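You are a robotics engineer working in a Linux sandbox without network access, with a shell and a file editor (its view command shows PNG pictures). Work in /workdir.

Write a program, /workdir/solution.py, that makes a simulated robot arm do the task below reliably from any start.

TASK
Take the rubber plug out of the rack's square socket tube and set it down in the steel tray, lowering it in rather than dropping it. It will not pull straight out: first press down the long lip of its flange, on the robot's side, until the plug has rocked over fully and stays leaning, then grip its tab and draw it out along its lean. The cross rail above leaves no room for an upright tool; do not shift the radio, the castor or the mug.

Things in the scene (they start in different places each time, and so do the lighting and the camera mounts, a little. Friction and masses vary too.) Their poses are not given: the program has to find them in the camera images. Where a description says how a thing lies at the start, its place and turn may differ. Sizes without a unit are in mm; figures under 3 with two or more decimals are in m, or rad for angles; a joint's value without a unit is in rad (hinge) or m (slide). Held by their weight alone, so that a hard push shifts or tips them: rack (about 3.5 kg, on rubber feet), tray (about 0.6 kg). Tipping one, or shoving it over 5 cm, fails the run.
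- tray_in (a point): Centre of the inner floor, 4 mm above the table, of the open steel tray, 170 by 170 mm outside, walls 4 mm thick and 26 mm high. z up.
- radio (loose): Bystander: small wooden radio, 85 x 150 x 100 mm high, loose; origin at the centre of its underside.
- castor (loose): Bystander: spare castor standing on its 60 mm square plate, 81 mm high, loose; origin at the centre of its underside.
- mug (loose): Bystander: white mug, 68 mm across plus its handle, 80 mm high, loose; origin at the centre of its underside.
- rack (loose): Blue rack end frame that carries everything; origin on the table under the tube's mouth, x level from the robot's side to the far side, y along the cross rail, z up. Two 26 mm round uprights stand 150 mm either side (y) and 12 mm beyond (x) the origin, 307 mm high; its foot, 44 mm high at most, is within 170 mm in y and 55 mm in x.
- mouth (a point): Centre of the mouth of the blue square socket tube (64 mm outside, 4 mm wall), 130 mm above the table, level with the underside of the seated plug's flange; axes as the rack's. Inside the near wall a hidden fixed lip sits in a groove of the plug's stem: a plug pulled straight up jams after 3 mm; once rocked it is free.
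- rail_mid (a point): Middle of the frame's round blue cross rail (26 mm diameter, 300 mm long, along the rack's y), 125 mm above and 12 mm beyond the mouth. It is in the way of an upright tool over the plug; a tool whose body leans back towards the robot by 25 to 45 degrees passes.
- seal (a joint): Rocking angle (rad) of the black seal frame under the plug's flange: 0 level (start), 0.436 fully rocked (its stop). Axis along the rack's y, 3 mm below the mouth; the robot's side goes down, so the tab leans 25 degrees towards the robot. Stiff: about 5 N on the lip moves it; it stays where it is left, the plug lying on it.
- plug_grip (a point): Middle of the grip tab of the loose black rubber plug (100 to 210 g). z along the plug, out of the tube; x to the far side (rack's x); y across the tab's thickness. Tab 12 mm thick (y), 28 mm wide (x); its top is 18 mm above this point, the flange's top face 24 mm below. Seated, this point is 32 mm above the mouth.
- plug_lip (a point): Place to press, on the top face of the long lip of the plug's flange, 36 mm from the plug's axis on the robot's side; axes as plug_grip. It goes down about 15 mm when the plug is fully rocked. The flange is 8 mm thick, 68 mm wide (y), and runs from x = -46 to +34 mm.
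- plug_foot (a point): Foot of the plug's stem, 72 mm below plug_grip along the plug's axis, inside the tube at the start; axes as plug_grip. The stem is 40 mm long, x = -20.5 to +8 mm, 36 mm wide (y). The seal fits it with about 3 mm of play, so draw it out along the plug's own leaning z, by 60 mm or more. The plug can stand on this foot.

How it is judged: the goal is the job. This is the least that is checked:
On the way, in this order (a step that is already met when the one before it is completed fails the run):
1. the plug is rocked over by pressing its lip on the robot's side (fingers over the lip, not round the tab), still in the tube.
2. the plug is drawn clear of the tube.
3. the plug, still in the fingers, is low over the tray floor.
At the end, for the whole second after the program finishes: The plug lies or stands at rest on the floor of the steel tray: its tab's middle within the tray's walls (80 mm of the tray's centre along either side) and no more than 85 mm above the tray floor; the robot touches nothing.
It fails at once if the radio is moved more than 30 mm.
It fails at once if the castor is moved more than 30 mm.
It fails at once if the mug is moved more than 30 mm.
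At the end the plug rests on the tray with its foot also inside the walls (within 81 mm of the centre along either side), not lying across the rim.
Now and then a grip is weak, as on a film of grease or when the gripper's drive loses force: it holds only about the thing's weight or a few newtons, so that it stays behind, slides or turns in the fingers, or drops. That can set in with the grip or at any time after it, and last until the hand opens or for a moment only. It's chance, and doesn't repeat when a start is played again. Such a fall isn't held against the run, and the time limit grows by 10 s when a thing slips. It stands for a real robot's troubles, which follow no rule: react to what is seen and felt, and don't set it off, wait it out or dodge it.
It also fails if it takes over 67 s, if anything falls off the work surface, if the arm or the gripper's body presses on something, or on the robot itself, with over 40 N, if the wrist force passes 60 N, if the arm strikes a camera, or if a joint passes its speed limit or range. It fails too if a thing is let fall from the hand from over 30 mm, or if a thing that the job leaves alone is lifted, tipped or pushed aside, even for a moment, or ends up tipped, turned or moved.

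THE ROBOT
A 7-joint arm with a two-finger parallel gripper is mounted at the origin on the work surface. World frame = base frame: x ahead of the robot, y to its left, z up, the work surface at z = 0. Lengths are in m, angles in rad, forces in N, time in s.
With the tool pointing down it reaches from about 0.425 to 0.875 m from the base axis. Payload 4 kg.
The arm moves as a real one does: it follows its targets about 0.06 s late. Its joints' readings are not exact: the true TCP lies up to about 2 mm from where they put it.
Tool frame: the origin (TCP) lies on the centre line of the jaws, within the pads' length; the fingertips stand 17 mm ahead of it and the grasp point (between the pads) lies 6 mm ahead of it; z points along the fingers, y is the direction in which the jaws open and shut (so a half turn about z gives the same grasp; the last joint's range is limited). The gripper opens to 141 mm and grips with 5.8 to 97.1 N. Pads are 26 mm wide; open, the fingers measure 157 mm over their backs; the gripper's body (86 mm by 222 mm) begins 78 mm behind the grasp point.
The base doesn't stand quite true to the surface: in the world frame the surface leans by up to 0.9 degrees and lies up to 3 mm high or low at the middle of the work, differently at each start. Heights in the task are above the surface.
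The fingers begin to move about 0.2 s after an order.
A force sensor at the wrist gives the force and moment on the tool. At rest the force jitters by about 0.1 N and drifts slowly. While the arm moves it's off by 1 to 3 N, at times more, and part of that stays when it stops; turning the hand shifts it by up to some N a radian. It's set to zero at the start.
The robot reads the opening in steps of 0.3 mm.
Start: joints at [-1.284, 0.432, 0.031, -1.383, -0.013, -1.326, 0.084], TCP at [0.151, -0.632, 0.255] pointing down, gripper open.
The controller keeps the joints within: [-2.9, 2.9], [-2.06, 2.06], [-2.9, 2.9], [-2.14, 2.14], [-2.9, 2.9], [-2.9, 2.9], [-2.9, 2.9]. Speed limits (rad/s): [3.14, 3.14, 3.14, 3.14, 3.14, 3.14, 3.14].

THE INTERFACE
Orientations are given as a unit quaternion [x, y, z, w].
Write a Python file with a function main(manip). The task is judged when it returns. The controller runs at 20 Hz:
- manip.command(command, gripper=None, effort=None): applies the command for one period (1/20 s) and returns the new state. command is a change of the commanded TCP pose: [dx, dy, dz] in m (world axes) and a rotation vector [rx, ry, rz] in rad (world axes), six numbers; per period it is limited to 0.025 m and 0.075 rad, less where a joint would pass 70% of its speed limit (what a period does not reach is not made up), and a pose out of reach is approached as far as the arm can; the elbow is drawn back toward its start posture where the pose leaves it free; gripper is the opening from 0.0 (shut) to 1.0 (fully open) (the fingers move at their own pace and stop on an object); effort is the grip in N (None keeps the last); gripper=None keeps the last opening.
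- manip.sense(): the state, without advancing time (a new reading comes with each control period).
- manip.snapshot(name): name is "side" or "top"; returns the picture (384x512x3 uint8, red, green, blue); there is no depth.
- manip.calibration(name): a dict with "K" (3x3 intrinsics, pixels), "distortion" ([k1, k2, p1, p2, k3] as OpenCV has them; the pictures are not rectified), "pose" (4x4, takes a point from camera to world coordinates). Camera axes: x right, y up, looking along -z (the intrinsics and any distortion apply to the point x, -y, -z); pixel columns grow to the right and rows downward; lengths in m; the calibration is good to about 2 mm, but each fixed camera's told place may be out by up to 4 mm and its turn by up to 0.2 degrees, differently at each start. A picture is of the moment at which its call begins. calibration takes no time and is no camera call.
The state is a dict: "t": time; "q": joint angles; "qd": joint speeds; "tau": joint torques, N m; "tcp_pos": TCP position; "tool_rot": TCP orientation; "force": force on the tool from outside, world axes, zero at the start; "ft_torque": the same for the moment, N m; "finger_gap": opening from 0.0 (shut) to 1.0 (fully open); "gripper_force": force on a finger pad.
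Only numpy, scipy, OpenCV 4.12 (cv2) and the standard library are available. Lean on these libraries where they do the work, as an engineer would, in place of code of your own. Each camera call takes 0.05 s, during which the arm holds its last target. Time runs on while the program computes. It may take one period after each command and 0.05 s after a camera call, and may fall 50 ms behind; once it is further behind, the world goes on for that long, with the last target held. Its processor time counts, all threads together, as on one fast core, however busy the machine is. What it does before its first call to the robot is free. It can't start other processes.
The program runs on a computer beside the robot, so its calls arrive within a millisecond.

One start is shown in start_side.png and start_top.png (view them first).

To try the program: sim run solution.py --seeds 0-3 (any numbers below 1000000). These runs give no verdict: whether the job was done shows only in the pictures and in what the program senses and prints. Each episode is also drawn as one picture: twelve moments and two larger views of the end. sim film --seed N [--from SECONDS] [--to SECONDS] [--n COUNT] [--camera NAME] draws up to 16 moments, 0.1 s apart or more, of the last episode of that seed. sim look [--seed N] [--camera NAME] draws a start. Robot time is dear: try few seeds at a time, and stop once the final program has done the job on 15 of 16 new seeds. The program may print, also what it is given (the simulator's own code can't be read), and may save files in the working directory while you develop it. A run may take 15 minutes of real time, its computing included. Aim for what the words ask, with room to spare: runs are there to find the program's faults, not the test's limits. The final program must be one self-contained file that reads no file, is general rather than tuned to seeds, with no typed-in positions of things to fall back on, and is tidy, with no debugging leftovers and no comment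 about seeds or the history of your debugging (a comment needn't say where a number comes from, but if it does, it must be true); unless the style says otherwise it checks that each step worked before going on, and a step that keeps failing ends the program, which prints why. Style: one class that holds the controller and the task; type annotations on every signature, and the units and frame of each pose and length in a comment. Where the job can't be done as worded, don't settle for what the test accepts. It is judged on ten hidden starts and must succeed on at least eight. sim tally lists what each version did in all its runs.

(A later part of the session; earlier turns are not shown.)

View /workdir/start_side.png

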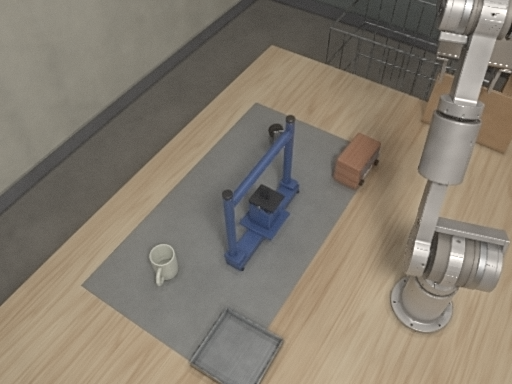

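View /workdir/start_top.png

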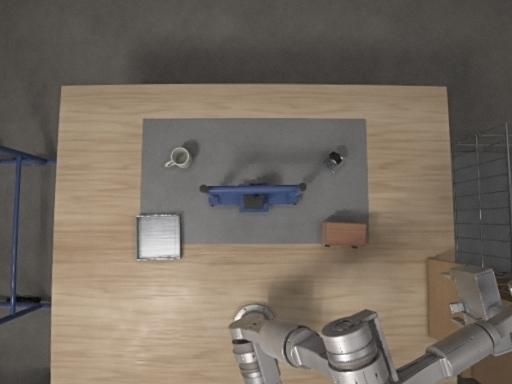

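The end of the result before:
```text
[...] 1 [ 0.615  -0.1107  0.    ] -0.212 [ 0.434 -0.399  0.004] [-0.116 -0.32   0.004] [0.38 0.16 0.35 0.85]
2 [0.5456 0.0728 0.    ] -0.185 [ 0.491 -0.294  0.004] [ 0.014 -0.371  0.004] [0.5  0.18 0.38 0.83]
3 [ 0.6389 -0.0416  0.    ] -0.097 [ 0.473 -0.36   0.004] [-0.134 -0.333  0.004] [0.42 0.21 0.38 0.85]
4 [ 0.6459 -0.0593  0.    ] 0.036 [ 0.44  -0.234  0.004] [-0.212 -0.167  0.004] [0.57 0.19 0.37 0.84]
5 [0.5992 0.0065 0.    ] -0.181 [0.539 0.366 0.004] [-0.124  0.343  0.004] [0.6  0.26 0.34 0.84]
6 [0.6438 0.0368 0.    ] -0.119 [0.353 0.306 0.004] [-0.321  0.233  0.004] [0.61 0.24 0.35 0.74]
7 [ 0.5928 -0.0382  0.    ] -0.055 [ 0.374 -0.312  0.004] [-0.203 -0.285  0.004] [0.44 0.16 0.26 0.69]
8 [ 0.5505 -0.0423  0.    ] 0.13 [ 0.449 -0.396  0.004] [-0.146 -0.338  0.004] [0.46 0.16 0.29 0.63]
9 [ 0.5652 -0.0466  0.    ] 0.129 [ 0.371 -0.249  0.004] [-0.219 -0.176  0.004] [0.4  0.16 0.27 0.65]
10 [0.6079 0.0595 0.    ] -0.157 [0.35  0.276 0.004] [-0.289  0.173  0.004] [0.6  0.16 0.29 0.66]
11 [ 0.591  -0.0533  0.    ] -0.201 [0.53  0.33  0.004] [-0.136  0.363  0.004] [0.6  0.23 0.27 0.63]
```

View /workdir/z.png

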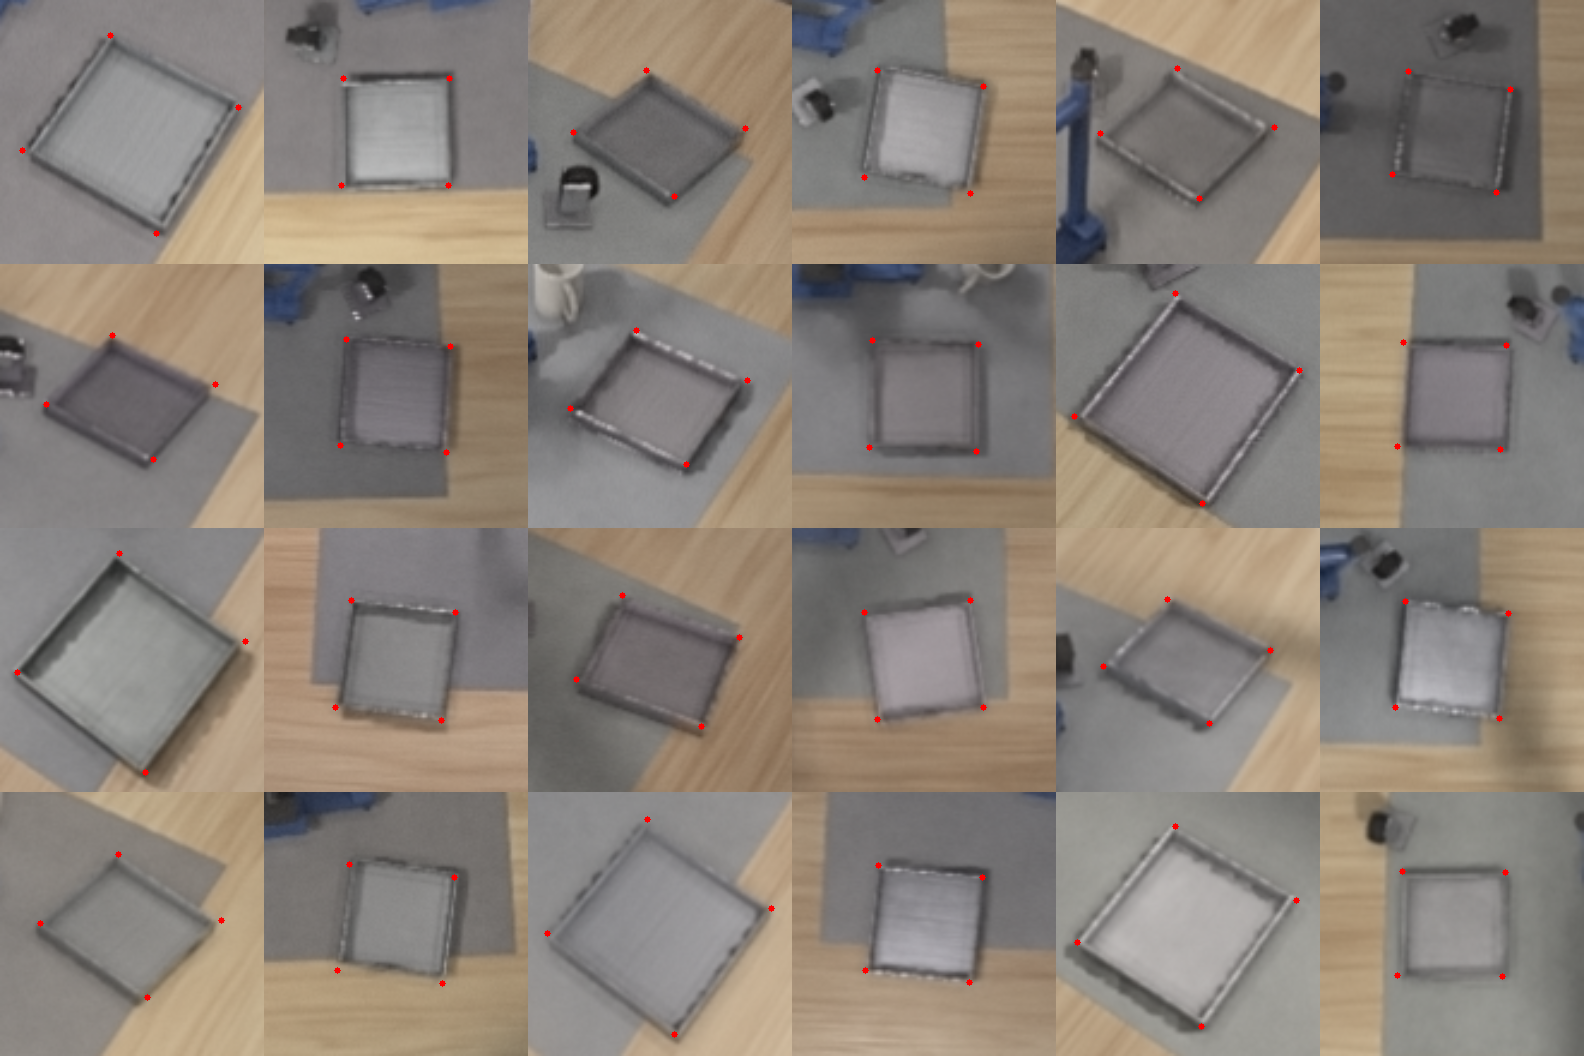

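```bash
cd /workdir; sim run solution.py --seeds 2
```

```text
seed 2: ran (27.12 s, 0.97 s of it while the program computed)
  peaks (forces smoothed over 0.04 s; joint_speed as a share of its limit): {'wrist_N': 24.37, 'joint_speed': 0.42}
  printed:
    0.05 [0.54560746 0.07281606 0.        ] -0.1853236926025091 [ 0.491 -0.291  0.004]
    P [-31.3   0.6 152.5] [-0.1  0.2 -0. ]
    P [-31.7   0.3 151.9] [0.  0.  0.1]
    P [-32.   -0.  151.2] [-0.1  0.4  0.2]
    P [-31.9   0.  150.6] [-0.7 -0.3 -0.2]
    P [-31.8   0.2 150. ] [-0.1  0.3 -0.2]
    P [-31.6   0.3 149.4] [-0.4 -0.3 -0.2]
    P [-31.5   0.4 148.8] [-0.4 -0.1 -0.2]
    P [-31.5   0.4 148.3] [ 0.2  0.4 -0.3]
    P [-31.5   0.5 147.7] [ 0.2  0.4 -0.2]
    P [-31.5   0.4 147.1] [0.3 0.5 0.2]
    P [-31.5   0.4 146.5] [-0.   0.1  0.3]
    P [-31.5   0.4 145.8] [-0.1  0.1  0.4]
    P [-31.5   0.4 145.2] [-0.2  0.   0. ]
    P [-31.5   0.4 144.7] [-0.   0.1  0.3]
    P [-31.5   0.4 144.2] [-0.6  0.1  2.3]
    P [-31.8   0.3 143.4] [-1.   0.3  3.9]
    P [-32.2   0.3 142.5] [-1.   0.7  3.5]
    P [-32.5   0.3 141.6] [-1.2  1.1  3.4]
    P [-32.7   0.2 140.7] [-1.3  1.1  3.8]
    P [-32.9   0.2 140. ] [-2.1  1.3  3.1]
    P [-32.9   0.3 139.4] [-2.1  2.2  3.6]
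    P [-32.9   0.2 138.9] [-1.8  2.3  3.9]
    P [-32.9   0.2 138.3] [-2.1  2.7  4. ]
    P [-3.290e+01  1.000e-01  1.378e+02] [-2.2  3.3  3.7]
    P [-32.9  -0.  137.2] [-2.6  3.6  4.1]
    P [-32.9  -0.4 136.7] [-2.3  3.1  4. ]
    P [-32.8  -0.6 136.1] [-2.3  3.2  3.8]
    P [-32.8  -0.5 135.6] [-2.3  3.4  3.4]
    P [-32.8  -0.5 135.1] [-2.5  3.5  3.5]
    P [-32.8  -0.5 134.5] [-2.2  3.5  3.9]
    P [-32.8  -0.5 134. ] [-2.5  3.4  3.6]
    P [-32.8  -0.5 133.5] [-2.   2.9  3.8]
    P [-32.8  -0.4 132.9] [-1.4  3.   4. ]
    P [-32.7  -0.4 132.4] [-1.4  2.8  4.3]
    P [-32.7  -0.5 131.9] [-1.8  2.9  5.5]
    P [-32.8  -0.4 131.3] [-1.4  2.5  6. ]
    P [-32.9  -0.4 130.7] [-1.3  1.9  5.9]
    P [-32.9  -0.4 130. ] [-1.5  1.9  5.9]
    P [-33.   -0.4 129.4] [-1.6  2.1  5.8]
    P [-33.   -0.4 128.8] [-1.1  1.8  5.9]
    P [-33.   -0.4 128.1] [-1.2  1.7  6. ]
    P [-33.   -0.3 127.5] [-0.8  1.4  5.9]
    P [-32.9  -0.3 127.2] [-0.3  1.3  6.1]
    P [-32.8  -0.3 127. ] [-2.9  0.8 12.2]
    P [-32.7  -0.3 126.8] [-4.8  0.6 17. ]
    Q [-3.320e+01  1.000e-01  1.324e+02] [ 0.  -0.3  0.1]
    Q [-3.33e+01 -1.00e-01  1.32e+02] [-0.1 -0.1  0.6]
    Q [-33.1   0.  131.7] [-0.2 -0.   0.1]
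    Q [-32.8   0.2 131.4] [-0.1 -0.4  0.5]
    Q [-32.5   0.5 131. ] [ 0.2 -0.2 -0. ]
    Q [-32.6   0.5 130.4] [0.3 0.1 0.6]
    Q [-33.    0.2 129.5] [0.1 0.1 0.5]
    Q [-3.340e+01 -1.000e-01  1.285e+02] [ 0.2 -0.4  0.3]
    Q [-33.8  -0.3 127.7] [ 0.1 -0.  -0.3]
    Q [-33.7  -0.3 127.3] [-0.2 -0.2  0.4]
    Q [-33.5  -0.3 127.1] [-1.6 -0.1  4.1]
    off 0.002661855039427504
    G [-0.3 -0.  -0.1] [ 0.  -0.  -0.1] 44.9 0.0
    G [-0.3 -0.  -0.1] [ 0.2  0.  -0.3] 44.9 0.0
    G [-0.3 -0.  -0.1] [0.2 0.3 0. ] 44.9 0.0
    G [-0.3 -0.1 -0.2] [-0.2 -0.1 -0.1] 41.8 0.0
    G [-0.3 -0.2 -0.2] [0.2 0.1 0.1] 36.3 0.0
    G [-0.3 -0.2 -0.2] [0.2 0.1 0.1] 29.6 0.0
    G [-0.4 -0.3 -0.2] [-0.   0.1  0.1] 22.7 0.0
    G [-0.5 -0.6 -0.2] [0.1 0.3 0.4] 15.5 0.6
    G [-0.5 -1.  -0.3] [-1.6 -1.8  1.9] 12.2 7.9
    G [-0.7 -1.  -0.3] [-0.5 -0.1  1.7] 12.2 7.9
    G [-0.6 -0.9 -0.3] [-1.1 -1.2  2.5] 12.2 7.9
    G [-0.6 -0.9 -0.3] [-1.1 -0.9  1.5] 12.2 7.9
    G [-0.1 -0.4 -0.1] [-1.7 -0.9  1.5] 11.9 8.0
    G [ 0.2 -0.2  0. ] [ 0.6  0.2 -0.5] 11.9 8.0
    G [ 0.4 -0.2  0.1] [-0.6 -0.3 -0.8] 11.9 8.0
    G [ 0.5 -0.2  0.1] [-0.5 -0.3 -0.4] 11.9 8.0
    G [ 0.5 -0.2  0.1] [-0.5 -0.3 -0.4] 11.9 8.0
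    G [ 0.5 -0.2  0.1] [-0.7 -0.5 -0.3] 11.9 8.0
    G [ 0.5 -0.2  0.2] [-0.6 -0.4 -0.6] 11.9 8.0
    G [ 0.5 -0.1  0.2] [-0.5 -0.2 -0.6] 11.9 8.0
    G [0.4 0.  0.3] [-1.   0.1 -1.2] 11.9 14.5
    G [0.4 0.1 0.4] [-0.4 -0.2 -1. ] 11.9 14.5
    G [0.5 0.1 0.4] [-0.6 -0.2 -1.3] 11.9 14.5
    G [0.6 0.1 0.4] [-0.5 -0.3 -1.2] 11.9 14.5
    G [0.5 0.1 0.4] [-0.8  0.1 -1.6] 11.9 14.5
    G [0.5 0.1 0.4] [-0.4 -0.2 -1.1] 11.9 14.5
    G [0.5 0.1 0.5] [-0.4  0.  -1.5] 11.9 14.5
    G [0.5 0.1 0.5] [-0.3  0.2 -1.4] 11.9 14.5
    G [0.5 0.1 0.5] [-0.3  0.1 -1.1] 11.9 14.5
    G [0.5 0.1 0.4] [-0.4  0.1 -1.3] 11.9 14.5
    D [0.5 0.1 0.3] [-0.3  0.4 -0.2] 11.9 14.5
    D [0.4 0.1 0.3] [-0.2  0.7  0.3] 11.9 14.5
    D [0.3 0.  0.4] [-0.1  0.2  0.5] 11.9 14.5
    D [-0.4 -0.3  0.4] [ 0.4  0.8 -0.3] 11.9 14.5
    D [-0.8 -0.3  0.7] [-0.1  1.4 -0.1] 11.9 14.5
    D [-1.3 -0.9  1.4] [ 0.8  2.4 -1.4] 11.9 14.5
    D [-1.5 -1.1  2.4] [ 0.3  0.8 -1.9] 11.9 14.5
    D [-1.2 -1.1  3.5] [-0.   0.7 -1.9] 11.9 14.5
    D [-0.7 -1.1  4.7] [-0.3  0.2 -1.3] 11.9 14.5
    D [-0.  -1.1  6.2] [-0.4 -0.1 -2.2] 11.9 14.5
    D [ 0.6 -1.1  7.8] [-0.3  0.2 -1.3] 11.9 14.5
    D [ 1.2 -1.1  9.2] [-0.3  0.1 -1.1] 11.9 14.5
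    D [ 1.5 -1.1 10.6] [ 0.4  0.5 -1.1] 11.9 14.5
    D [ 1.7 -1.1 11.9] [ 0.2  0.  -1.7] 11.9 14.5
    D [ 1.7 -1.1 13.1] [-0.1 -0.1 -1.4] 11.9 14.5
    D [ 1.7 -1.  14.3] [-0.3 -0.2 -1.5] 11.9 14.5
    D [ 1.6 -1.  15.5] [ 0.1 -0.2 -1.7] 11.9 14.5
    D [ 1.5 -1.  16.6] [-0.5 -0.3 -1.4] 11.9 14.5
    D [ 1.4 -0.8 17.9] [-0.3 -0.5 -1.2] 11.9 14.5
    D [ 1.   0.  19.2] [ 0.  -1.3 -1.4] 11.9 14.5
    D [ 0.7  0.8 20.5] [-0.1 -0.6 -1. ] 11.9 14.5
    D [ 0.6  1.2 21.9] [-0.3 -0.3 -1. ] 11.9 14.5
    D [ 0.6  1.4 23.2] [-0.4 -0.1 -1.5] 11.9 14.5
    D [ 0.6  1.4 24.5] [ 0.1 -0.2 -1.8] 11.9 14.5
    D [ 0.7  1.4 25.8] [-0.3 -0.4 -1.4] 11.9 14.5
    D [ 0.8  1.3 27.1] [-0.1 -0.1 -1. ] 11.9 14.5
    D [ 0.9  1.1 28.4] [-0.   0.4 -1.1] 11.9 14.5
    D [ 1.   0.9 29.6] [ 0.3 -0.  -1.5] 11.6 14.5
    D [ 1.1  0.6 30.9] [ 0.  -0.1 -1.1] 11.4 14.4
    D [ 1.2  0.4 32.2] [ 0.  -0.3 -1. ] 10.2 14.5
    D [ 1.6  1.1 33.8] [ 0.   0.9 -1. ] 4.2 0.0
    D [ 1.2  1.8 35.2] [ 1.  -0.2 -0.2] 1.4 0.0
    D [ 0.7  2.5 36.5] [ 0.6  0.5 -0.1] 0.6 0.0
    D [ 0.8  2.3 37.6] [ 0.6  0.  -0.1] 0.6 0.0
    D [ 1.1  1.  38.7] [0.6 1.3 0.4] 0.6 0.0
    D [ 1.4  0.2 39.8] [0.3 0.2 0.3] 0.6 0.0
    D [ 1.7 -0.3 41. ] [0.  0.3 0.2] 0.6 0.0
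    D [ 1.9 -0.7 42.3] [-0.1  0.8  0.2] 0.6 0.0
    D [ 2.2 -1.1 43.6] [ 0.6 -0.3 -0.4] 0.6 0.0
    D [ 2.4 -1.4 44.9] [ 0.6 -0.5  0.2] 0.6 0.0
    D [ 2.5 -1.6 46.2] [ 0.2  0.3 -0.1] 0.6 0.0
    D [ 2.6 -1.8 47.5] [-0.1  0.1  0.1] 0.6 0.0
    D [ 2.7 -1.6 48.8] [-0.1 -0.2 -0.2] 0.6 0.0
    D [ 2.6 -1.3 50.1] [ 0.2 -0.2  0.1] 0.6 0.0
    D [ 2.6 -0.8 51.5] [ 0.3 -0.  -0.3] 0.6 0.0
    D [ 2.6 -0.4 52.8] [0.1 0.1 0.1] 0.6 0.0
    D [ 2.6 -0.1 54.1] [ 0.4 -0.1  0.2] 0.6 0.0
    D [ 2.6  0.1 55.5] [0.4 0.1 0.2] 0.6 0.0
    D [ 2.6  0.2 56.8] [ 0.1 -0.4 -0.2] 0.6 0.0
    D [ 2.6  0.2 58.1] [ 0.3 -0.2  0. ] 0.6 0.0
    D [ 2.7  0.2 59.4] [ 0.4 -0.3 -0. ] 0.6 0.0
    D [ 2.8  0.2 60.7] [-0.5  0.2 -0.2] 0.6 0.0
    D [ 2.8  0.2 62. ] [-0.2  0.1 -0.6] 0.6 0.0
    D [ 2.8  0.2 63.3] [ 0.1 -0.2 -0. ] 0.6 0.0
    D [ 2.9  0.1 64.6] [ 0.  -0.1 -0. ] 0.6 0.0
    D [ 2.9  0.1 65.9] [-0.1 -0.3  0.2] 0.6 0.0
    D [ 3.   0.1 67.2] [ 0.2 -0.5  0.1] 0.6 0.0
    D [ 3.   0.  68.5] [ 0.7 -0.3  0.2] 0.6 0.0
    D [ 3.1 -0.  69.8] [ 0.4 -0.1 -0.4] 0.6 0.0
    D [ 3.2 -0.1 71.1] [ 0.6  0.2 -0.2] 0.6 0.0
    L [-0.3  0.1 95.2] [-0.2  0.  -0. ] 0.6
    L [-0.6  0.3 94.7] [ 0.  -0.1  0.4] 0.6
    L [-0.9  0.5 94.1] [-0.3  0.6 -0.1] 0.6
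    L [-0.6  0.4 93.5] [-0.6  0.3 -0.1] 0.6
    L [-0.2  0.2 93. ] [-0.2  0.2  0.1] 0.6
    L [ 0.2 -0.  92.5] [-0.3  0.1 -0.1] 0.6
    L [ 0.4 -0.1 91.9] [ 0.2  0.2 -0.1] 0.6
    L [ 0.5 -0.2 91.4] [-0.3 -0.1 -0.1] 0.6
    L [ 0.6 -0.3 90.8] [-0.  -0.2 -0.2] 0.6
    L [ 0.5 -0.3 89.6] [-0.1 -0.2  0.2] 0.6
    L [ 0.3 -0.1 88.3] [-0.3  0.2 -0.1] 0.6
    L [ 0.1 -0.  87. ] [-0.6  0.1  0.6] 0.6
    L [-0.1  0.1 85.8] [-0.5 -0.5  0.6] 0.6
    L [-0.2  0.1 84.9] [-0.1 -0.3 -0. ] 0.6
    L [-0.2  0.1 84.2] [ 0.3 -0.2 -0.2] 0.6
    L [-0.2  0.  83.6] [ 0.1 -0.4 -0. ] 0.6
    L [-0.1  0.  83. ] [ 0.3 -0.3  0.2] 0.6
    L [-0.1 -0.  82.4] [-0.3 -0.4  0.2] 0.6
    L [-0.1  0.  81.9] [ 0.2 -0.6 -0. ] 0.6
    L [-0.1  0.  81.3] [ 0.3 -0.4  0.4] 0.6
    L [-0.   0.  80.7] [ 0.1 -0.2  0.2] 0.6
    L [-0.   0.  80.1] [-0.2 -0.2  0.2] 0.6
    L [-0.   0.  79.4] [0.3 0.1 0.1] 0.6
    L [-0.   0.  78.8] [-0.1 -0.1 -0. ] 0.6
    L [-0.   0.  78.1] [-0.   0.1 -0. ] 0.6
    L [-0.   0.  77.4] [ 0.2 -0.2  0.1] 0.6
    L [-0.   0.  76.7] [ 0.1 -0.1  0.1] 0.6
    L [-0.   0.  76.1] [ 0.  -0.2 -0.3] 0.6
    L [-0.   0.  75.4] [ 0.1 -0.1 -0.1] 0.6
    L [-0.   0.  74.7] [ 0.  -0.2 -0.1] 0.6
    L [-0.  0. 74.] [ 0.1 -0.4  0.2] 0.6
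    L [ 0.   0.  73.3] [-0.1  0.1 -0.1] 0.6
    L [-0.  -0.  72.6] [ 0.1  0.3 -0.1] 0.6
    L [ 0.  -0.  71.9] [-0.3 -0.3  0.1] 0.6
    L [ 0.  -0.  71.2] [ 0.2 -0.1  0.4] 0.6
    L [ 0.  -0.  70.5] [ 0.  -0.   0.1] 0.6
    L [ 0.  -0.  69.8] [-0.1  0.   0.2] 0.6
    L [ 0.  -0.  69.1] [-0.2 -0.2 -0.1] 0.6
    L [-0.   0.  68.4] [-0.1  0.1  0.3] 0.6
    L [ 0.  -0.  67.7] [-0.2  0.3 -0.2] 0.6
    L [ 0.  0. 67.] [-0.3 -0.3  0.1] 0.6
    L [ 0.  -0.  66.3] [ 0.  -0.3  0.1] 0.6
    L [ 0.  -0.  65.6] [0.2 0.2 0.1] 0.6
    L [ 0.  -0.  64.9] [ 0.2 -0.1 -0.1] 0.6
    L [ 0.   0.  64.2] [-0.1 -0.   0.2] 0.6
    L [-0.  -0.  63.5] [-0.   0.3  0.6] 0.6
    L [ 0.  -0.  62.8] [-0.   0.2 -0. ] 0.6
    L [-0.   0.  62.1] [-0.1 -0.1  0. ] 0.6
    L [-0.  -0.  61.4] [-0.2 -0.1  0.2] 0.6
    L [-0.  -0.  60.7] [ 0.2 -0.4  0.2] 0.6
    L [-0.  0. 60.] [ 0.2 -0.1  0.3] 0.6
    L [ 0.  -0.  59.3] [-0.1  0.   0.1] 0.6
    L [ 0.   0.  58.6] [-0.2 -0.1  0.3] 0.6
    L [ 0.   0.  57.9] [-0.   0.2  0.4] 0.6
    L [-0.   0.  57.2] [-0.  -0.3  0.3] 0.6
    L [ 0.   0.  56.5] [ 0.2 -0.2  0.1] 0.6
    L [-0.   0.  55.8] [-0.3 -0.4  0.2] 0.6
    L [ 0.  -0.  55.1] [-0.4 -0.3 -0.3] 0.6
    L [-0.  -0.  54.4] [ 0.  -0.3 -0. ] 0.6
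    L [-0.  -0.  53.7] [-0.1 -0.2 -0.3] 0.6
seed 2 drawn, picture: /workdir/pics/film_14_2.png
1 run
```

```bash
cd /workdir; sim film --seed 2 --from 7 --to 19 --n 12; sim tally
```

View /workdir/pics/film_14_2.png

```text
picture: /workdir/pics/part_0_2.png
version 1, grab.py: 12 runs, on seeds 0-11; peak wrist force 1 N, highest fall 0 mm, largest shift of a thing to be left alone 0 mm
version 2, e1.py: 1 runs, on seeds 2; peak wrist force 18 N, highest fall 0 mm, largest shift of a thing to be left alone 0 mm
version 3, solution.py as it stands: 1 runs, on seeds 2; peak wrist force 24 N, highest fall 0 mm, largest shift of a thing to be left alone 0 mm
```

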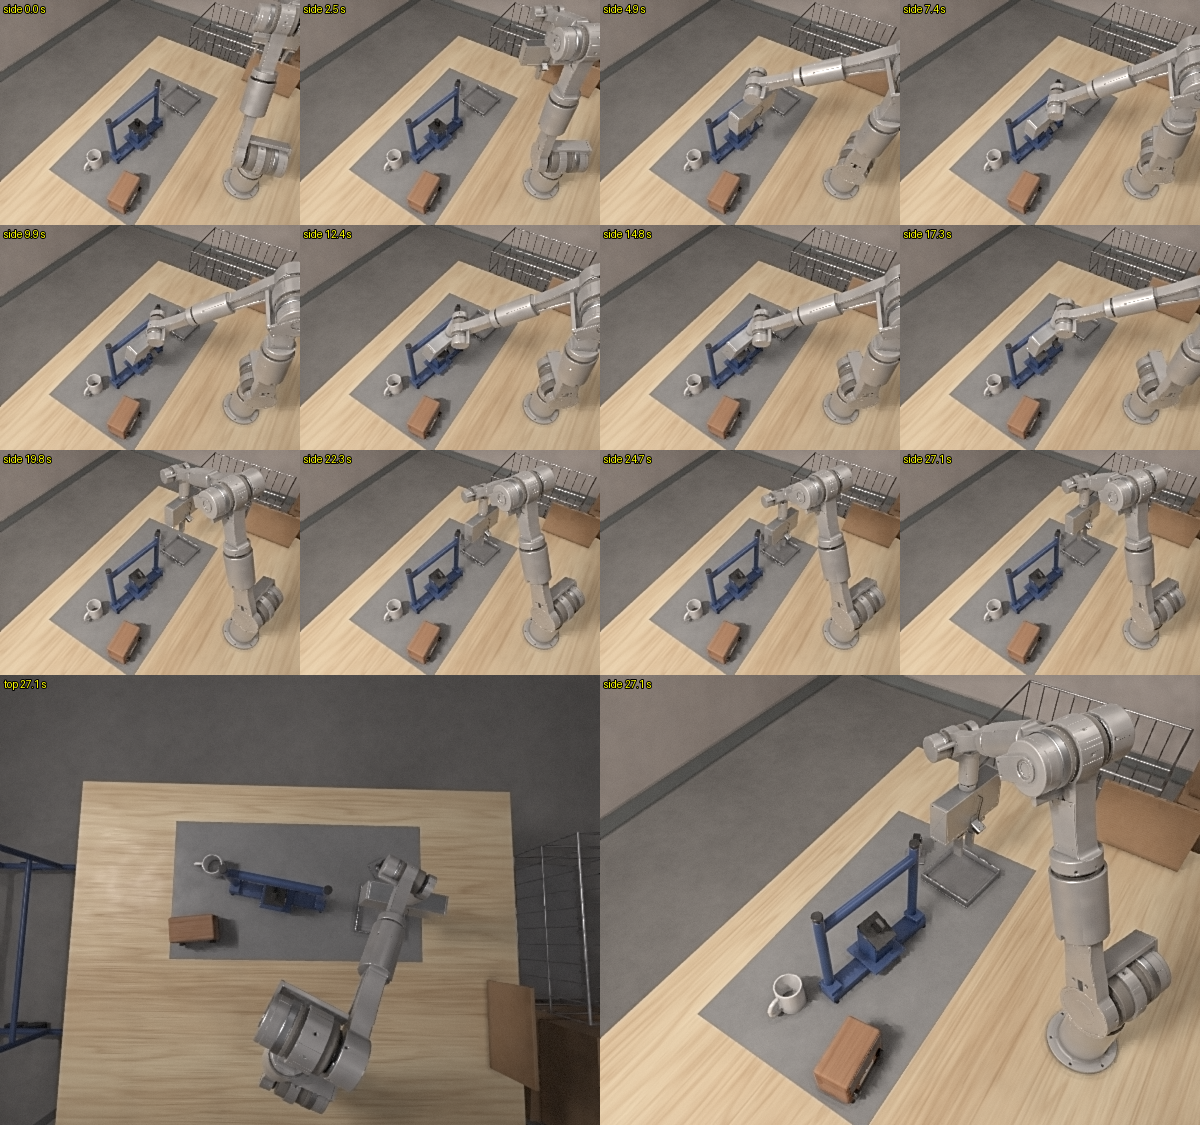

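```bash
cd /workdir; cat > wrap.py <<'E'

_main = main
def main(manip):
    import pickle, time
    L=[]; P=[]
    class X:
        def sense(s): return manip.sense()
        def calibration(s,n): return manip.calibration(n)
        def snapshot(s,n):
            im=manip.snapshot(n); P.append((len(L),n,im)); return im
        def command(s,c,**k):
            st=manip.command(c,**k); L.append(dict(st,**k)); return st
    try: _main(X())
    finally:
        end={n:manip.snapshot(n) for n in CAMERAS}
        key=int(abs(manip.calibration('top')['pose'][0][3])*1e6)
        fn='d/r_%d_%d.pkl'%(key,time.time()%100000)
        pickle.dump(dict(L=L,P=P,end=end,cal={n:manip.calibration(n) for n in CAMERAS}),open(fn,'wb'))
        last=None; o=[]
        for l in L:
            cur=(l['finger_gap']*141,l['gripper_force'])
            if l['gripper_force']>0.5 and cur[0]>2 or (last and last[1]>0.5):
                if last is None or abs(cur[1]-last[1])>3 or abs(cur[0]-last[0])>1.5: o.append('%.2f:%.0fmm/%.0fN'%(l['t'],*cur)); last=cur
        print(fn,'maxq',np.abs([l['q'] for l in L]).max(0).round(2),' '.join(o))
E
sed -E "s/^( +)print\('[PQGDL]'.*/\1pass/" solution.py | cat - wrap.py > dev.py; sim run dev.py --seeds 0-3
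```

```text
seed 0: ran (24.67 s, 1.02 s of it while the program computed)
  peaks (forces smoothed over 0.04 s; joint_speed as a share of its limit): {'wrist_N': 22.8, 'joint_speed': 0.29}
  printed:
    0.05 [ 0.61499546 -0.11061099  0.        ] -0.21198314613701702 [ 0.434 -0.399  0.004]
    off 0.00013710079128072608
    d/r_394173_18090.pkl maxq [1.28 0.5  0.34 2.02 0.1  1.32 0.52] 12.22:12mm/8N 12.82:12mm/60N 21.57:12mm/20N 21.77:15mm/0N
seed 1: ran (27.22 s, 0.67 s of it while the program computed)
  peaks (forces smoothed over 0.04 s; joint_speed as a share of its limit): {'wrist_N': 25.92, 'joint_speed': 0.31}
  printed:
    0.05 [0.65994528 0.1147624  0.        ] 0.19887911386959967 [0.404 0.222 0.004]
    off -0.004540280003291052
    d/r_395216_18092.pkl maxq [1.29 0.43 0.43 2.06 0.11 1.32 0.41] 15.22:12mm/8N 15.82:12mm/60N 24.12:12mm/20N 24.32:15mm/0N
seed 2: ran (25.72 s, 0.72 s of it while the program computed)
  peaks (forces smoothed over 0.04 s; joint_speed as a share of its limit): {'wrist_N': 24.19, 'joint_speed': 0.41}
  printed:
    0.05 [0.54560746 0.07281606 0.        ] -0.1853236926025091 [ 0.491 -0.291  0.004]
    off 0.0026667577023505584
    d/r_384989_18090.pkl maxq [1.28 0.51 0.45 2.12 0.31 1.32 0.79] 12.68:16mm/1N 12.72:12mm/8N 13.32:12mm/60N 22.68:12mm/20N 22.88:15mm/0N
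seed 3: ran (25.64 s, 0.69 s of it while the program computed)
  peaks (forces smoothed over 0.04 s; joint_speed as a share of its limit): {'wrist_N': 22.37, 'joint_speed': 0.3}
  printed:
    0.05 [ 0.64576208 -0.05938761  0.        ] 0.036703976728348346 [ 0.44  -0.234  0.004]
    off -0.0014834866113930846
    d/r_382052_18089.pkl maxq [1.28 0.43 0.36 1.96 0.11 1.32 0.5 ] 13.24:16mm/1N 13.29:12mm/8N 13.89:12mm/60N 22.59:12mm/20N 22.79:15mm/0N
seed 0 drawn, picture: /workdir/pics/film_18_0.png
seed 1 drawn, picture: /workdir/pics/film_18_1.png
seed 2 drawn, picture: /workdir/pics/film_18_2.png
seed 3 drawn, picture: /workdir/pics/film_18_3.png
4 run
```

View /workdir/pics/film_18_1.png

```bash
cd /workdir; cat > plot.py <<'E'
import pickle,sys,numpy as np,cv2
from scipy.spatial.transform import Rotation as R
rows=[]
for f in sys.argv[1:]:
    L=pickle.load(open(f,'rb'))['L']; t=np.array([l['t'] for l in L]); F=np.array([l['force'] for l in L]); z=np.array([l['tcp_pos'][2] for l in L]); g=np.array([l['finger_gap'] for l in L])
    M=np.array([R.from_quat(l['tool_rot']).inv().apply(l['ft_torque']) for l in L])
    im=np.full((380,1800,3),255,np.uint8); X=t/max(t)*1790
    for k in range(-8,20,2): cv2.line(im,(0,260-k*13),(1800,260-k*13),(230,)*3 if k else (150,)*3)
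    for k in range(int(max(t))+1): x=int(k/max(t)*1790); cv2.line(im,(x,0),(x,380),(230,)*3); cv2.putText(im,str(k),(x,375),0,.4,(0,0,0))
    for y,c in((F[:,0],(0,0,255)),(F[:,1],(0,160,0)),(F[:,2],(255,0,0)),(z*70,(0,0,0)),(g*20,(200,0,200)),(M[:,1]*20-5,(0,140,255))): cv2.polylines(im,[np.c_[X,260-13*y].astype(np.int32)],False,c,1,cv2.LINE_AA)
    rows.append(im)
cv2.imwrite('z.png',np.vstack(rows))
E
python3 plot.py d/r_*.pkl
```

View /workdir/z.png

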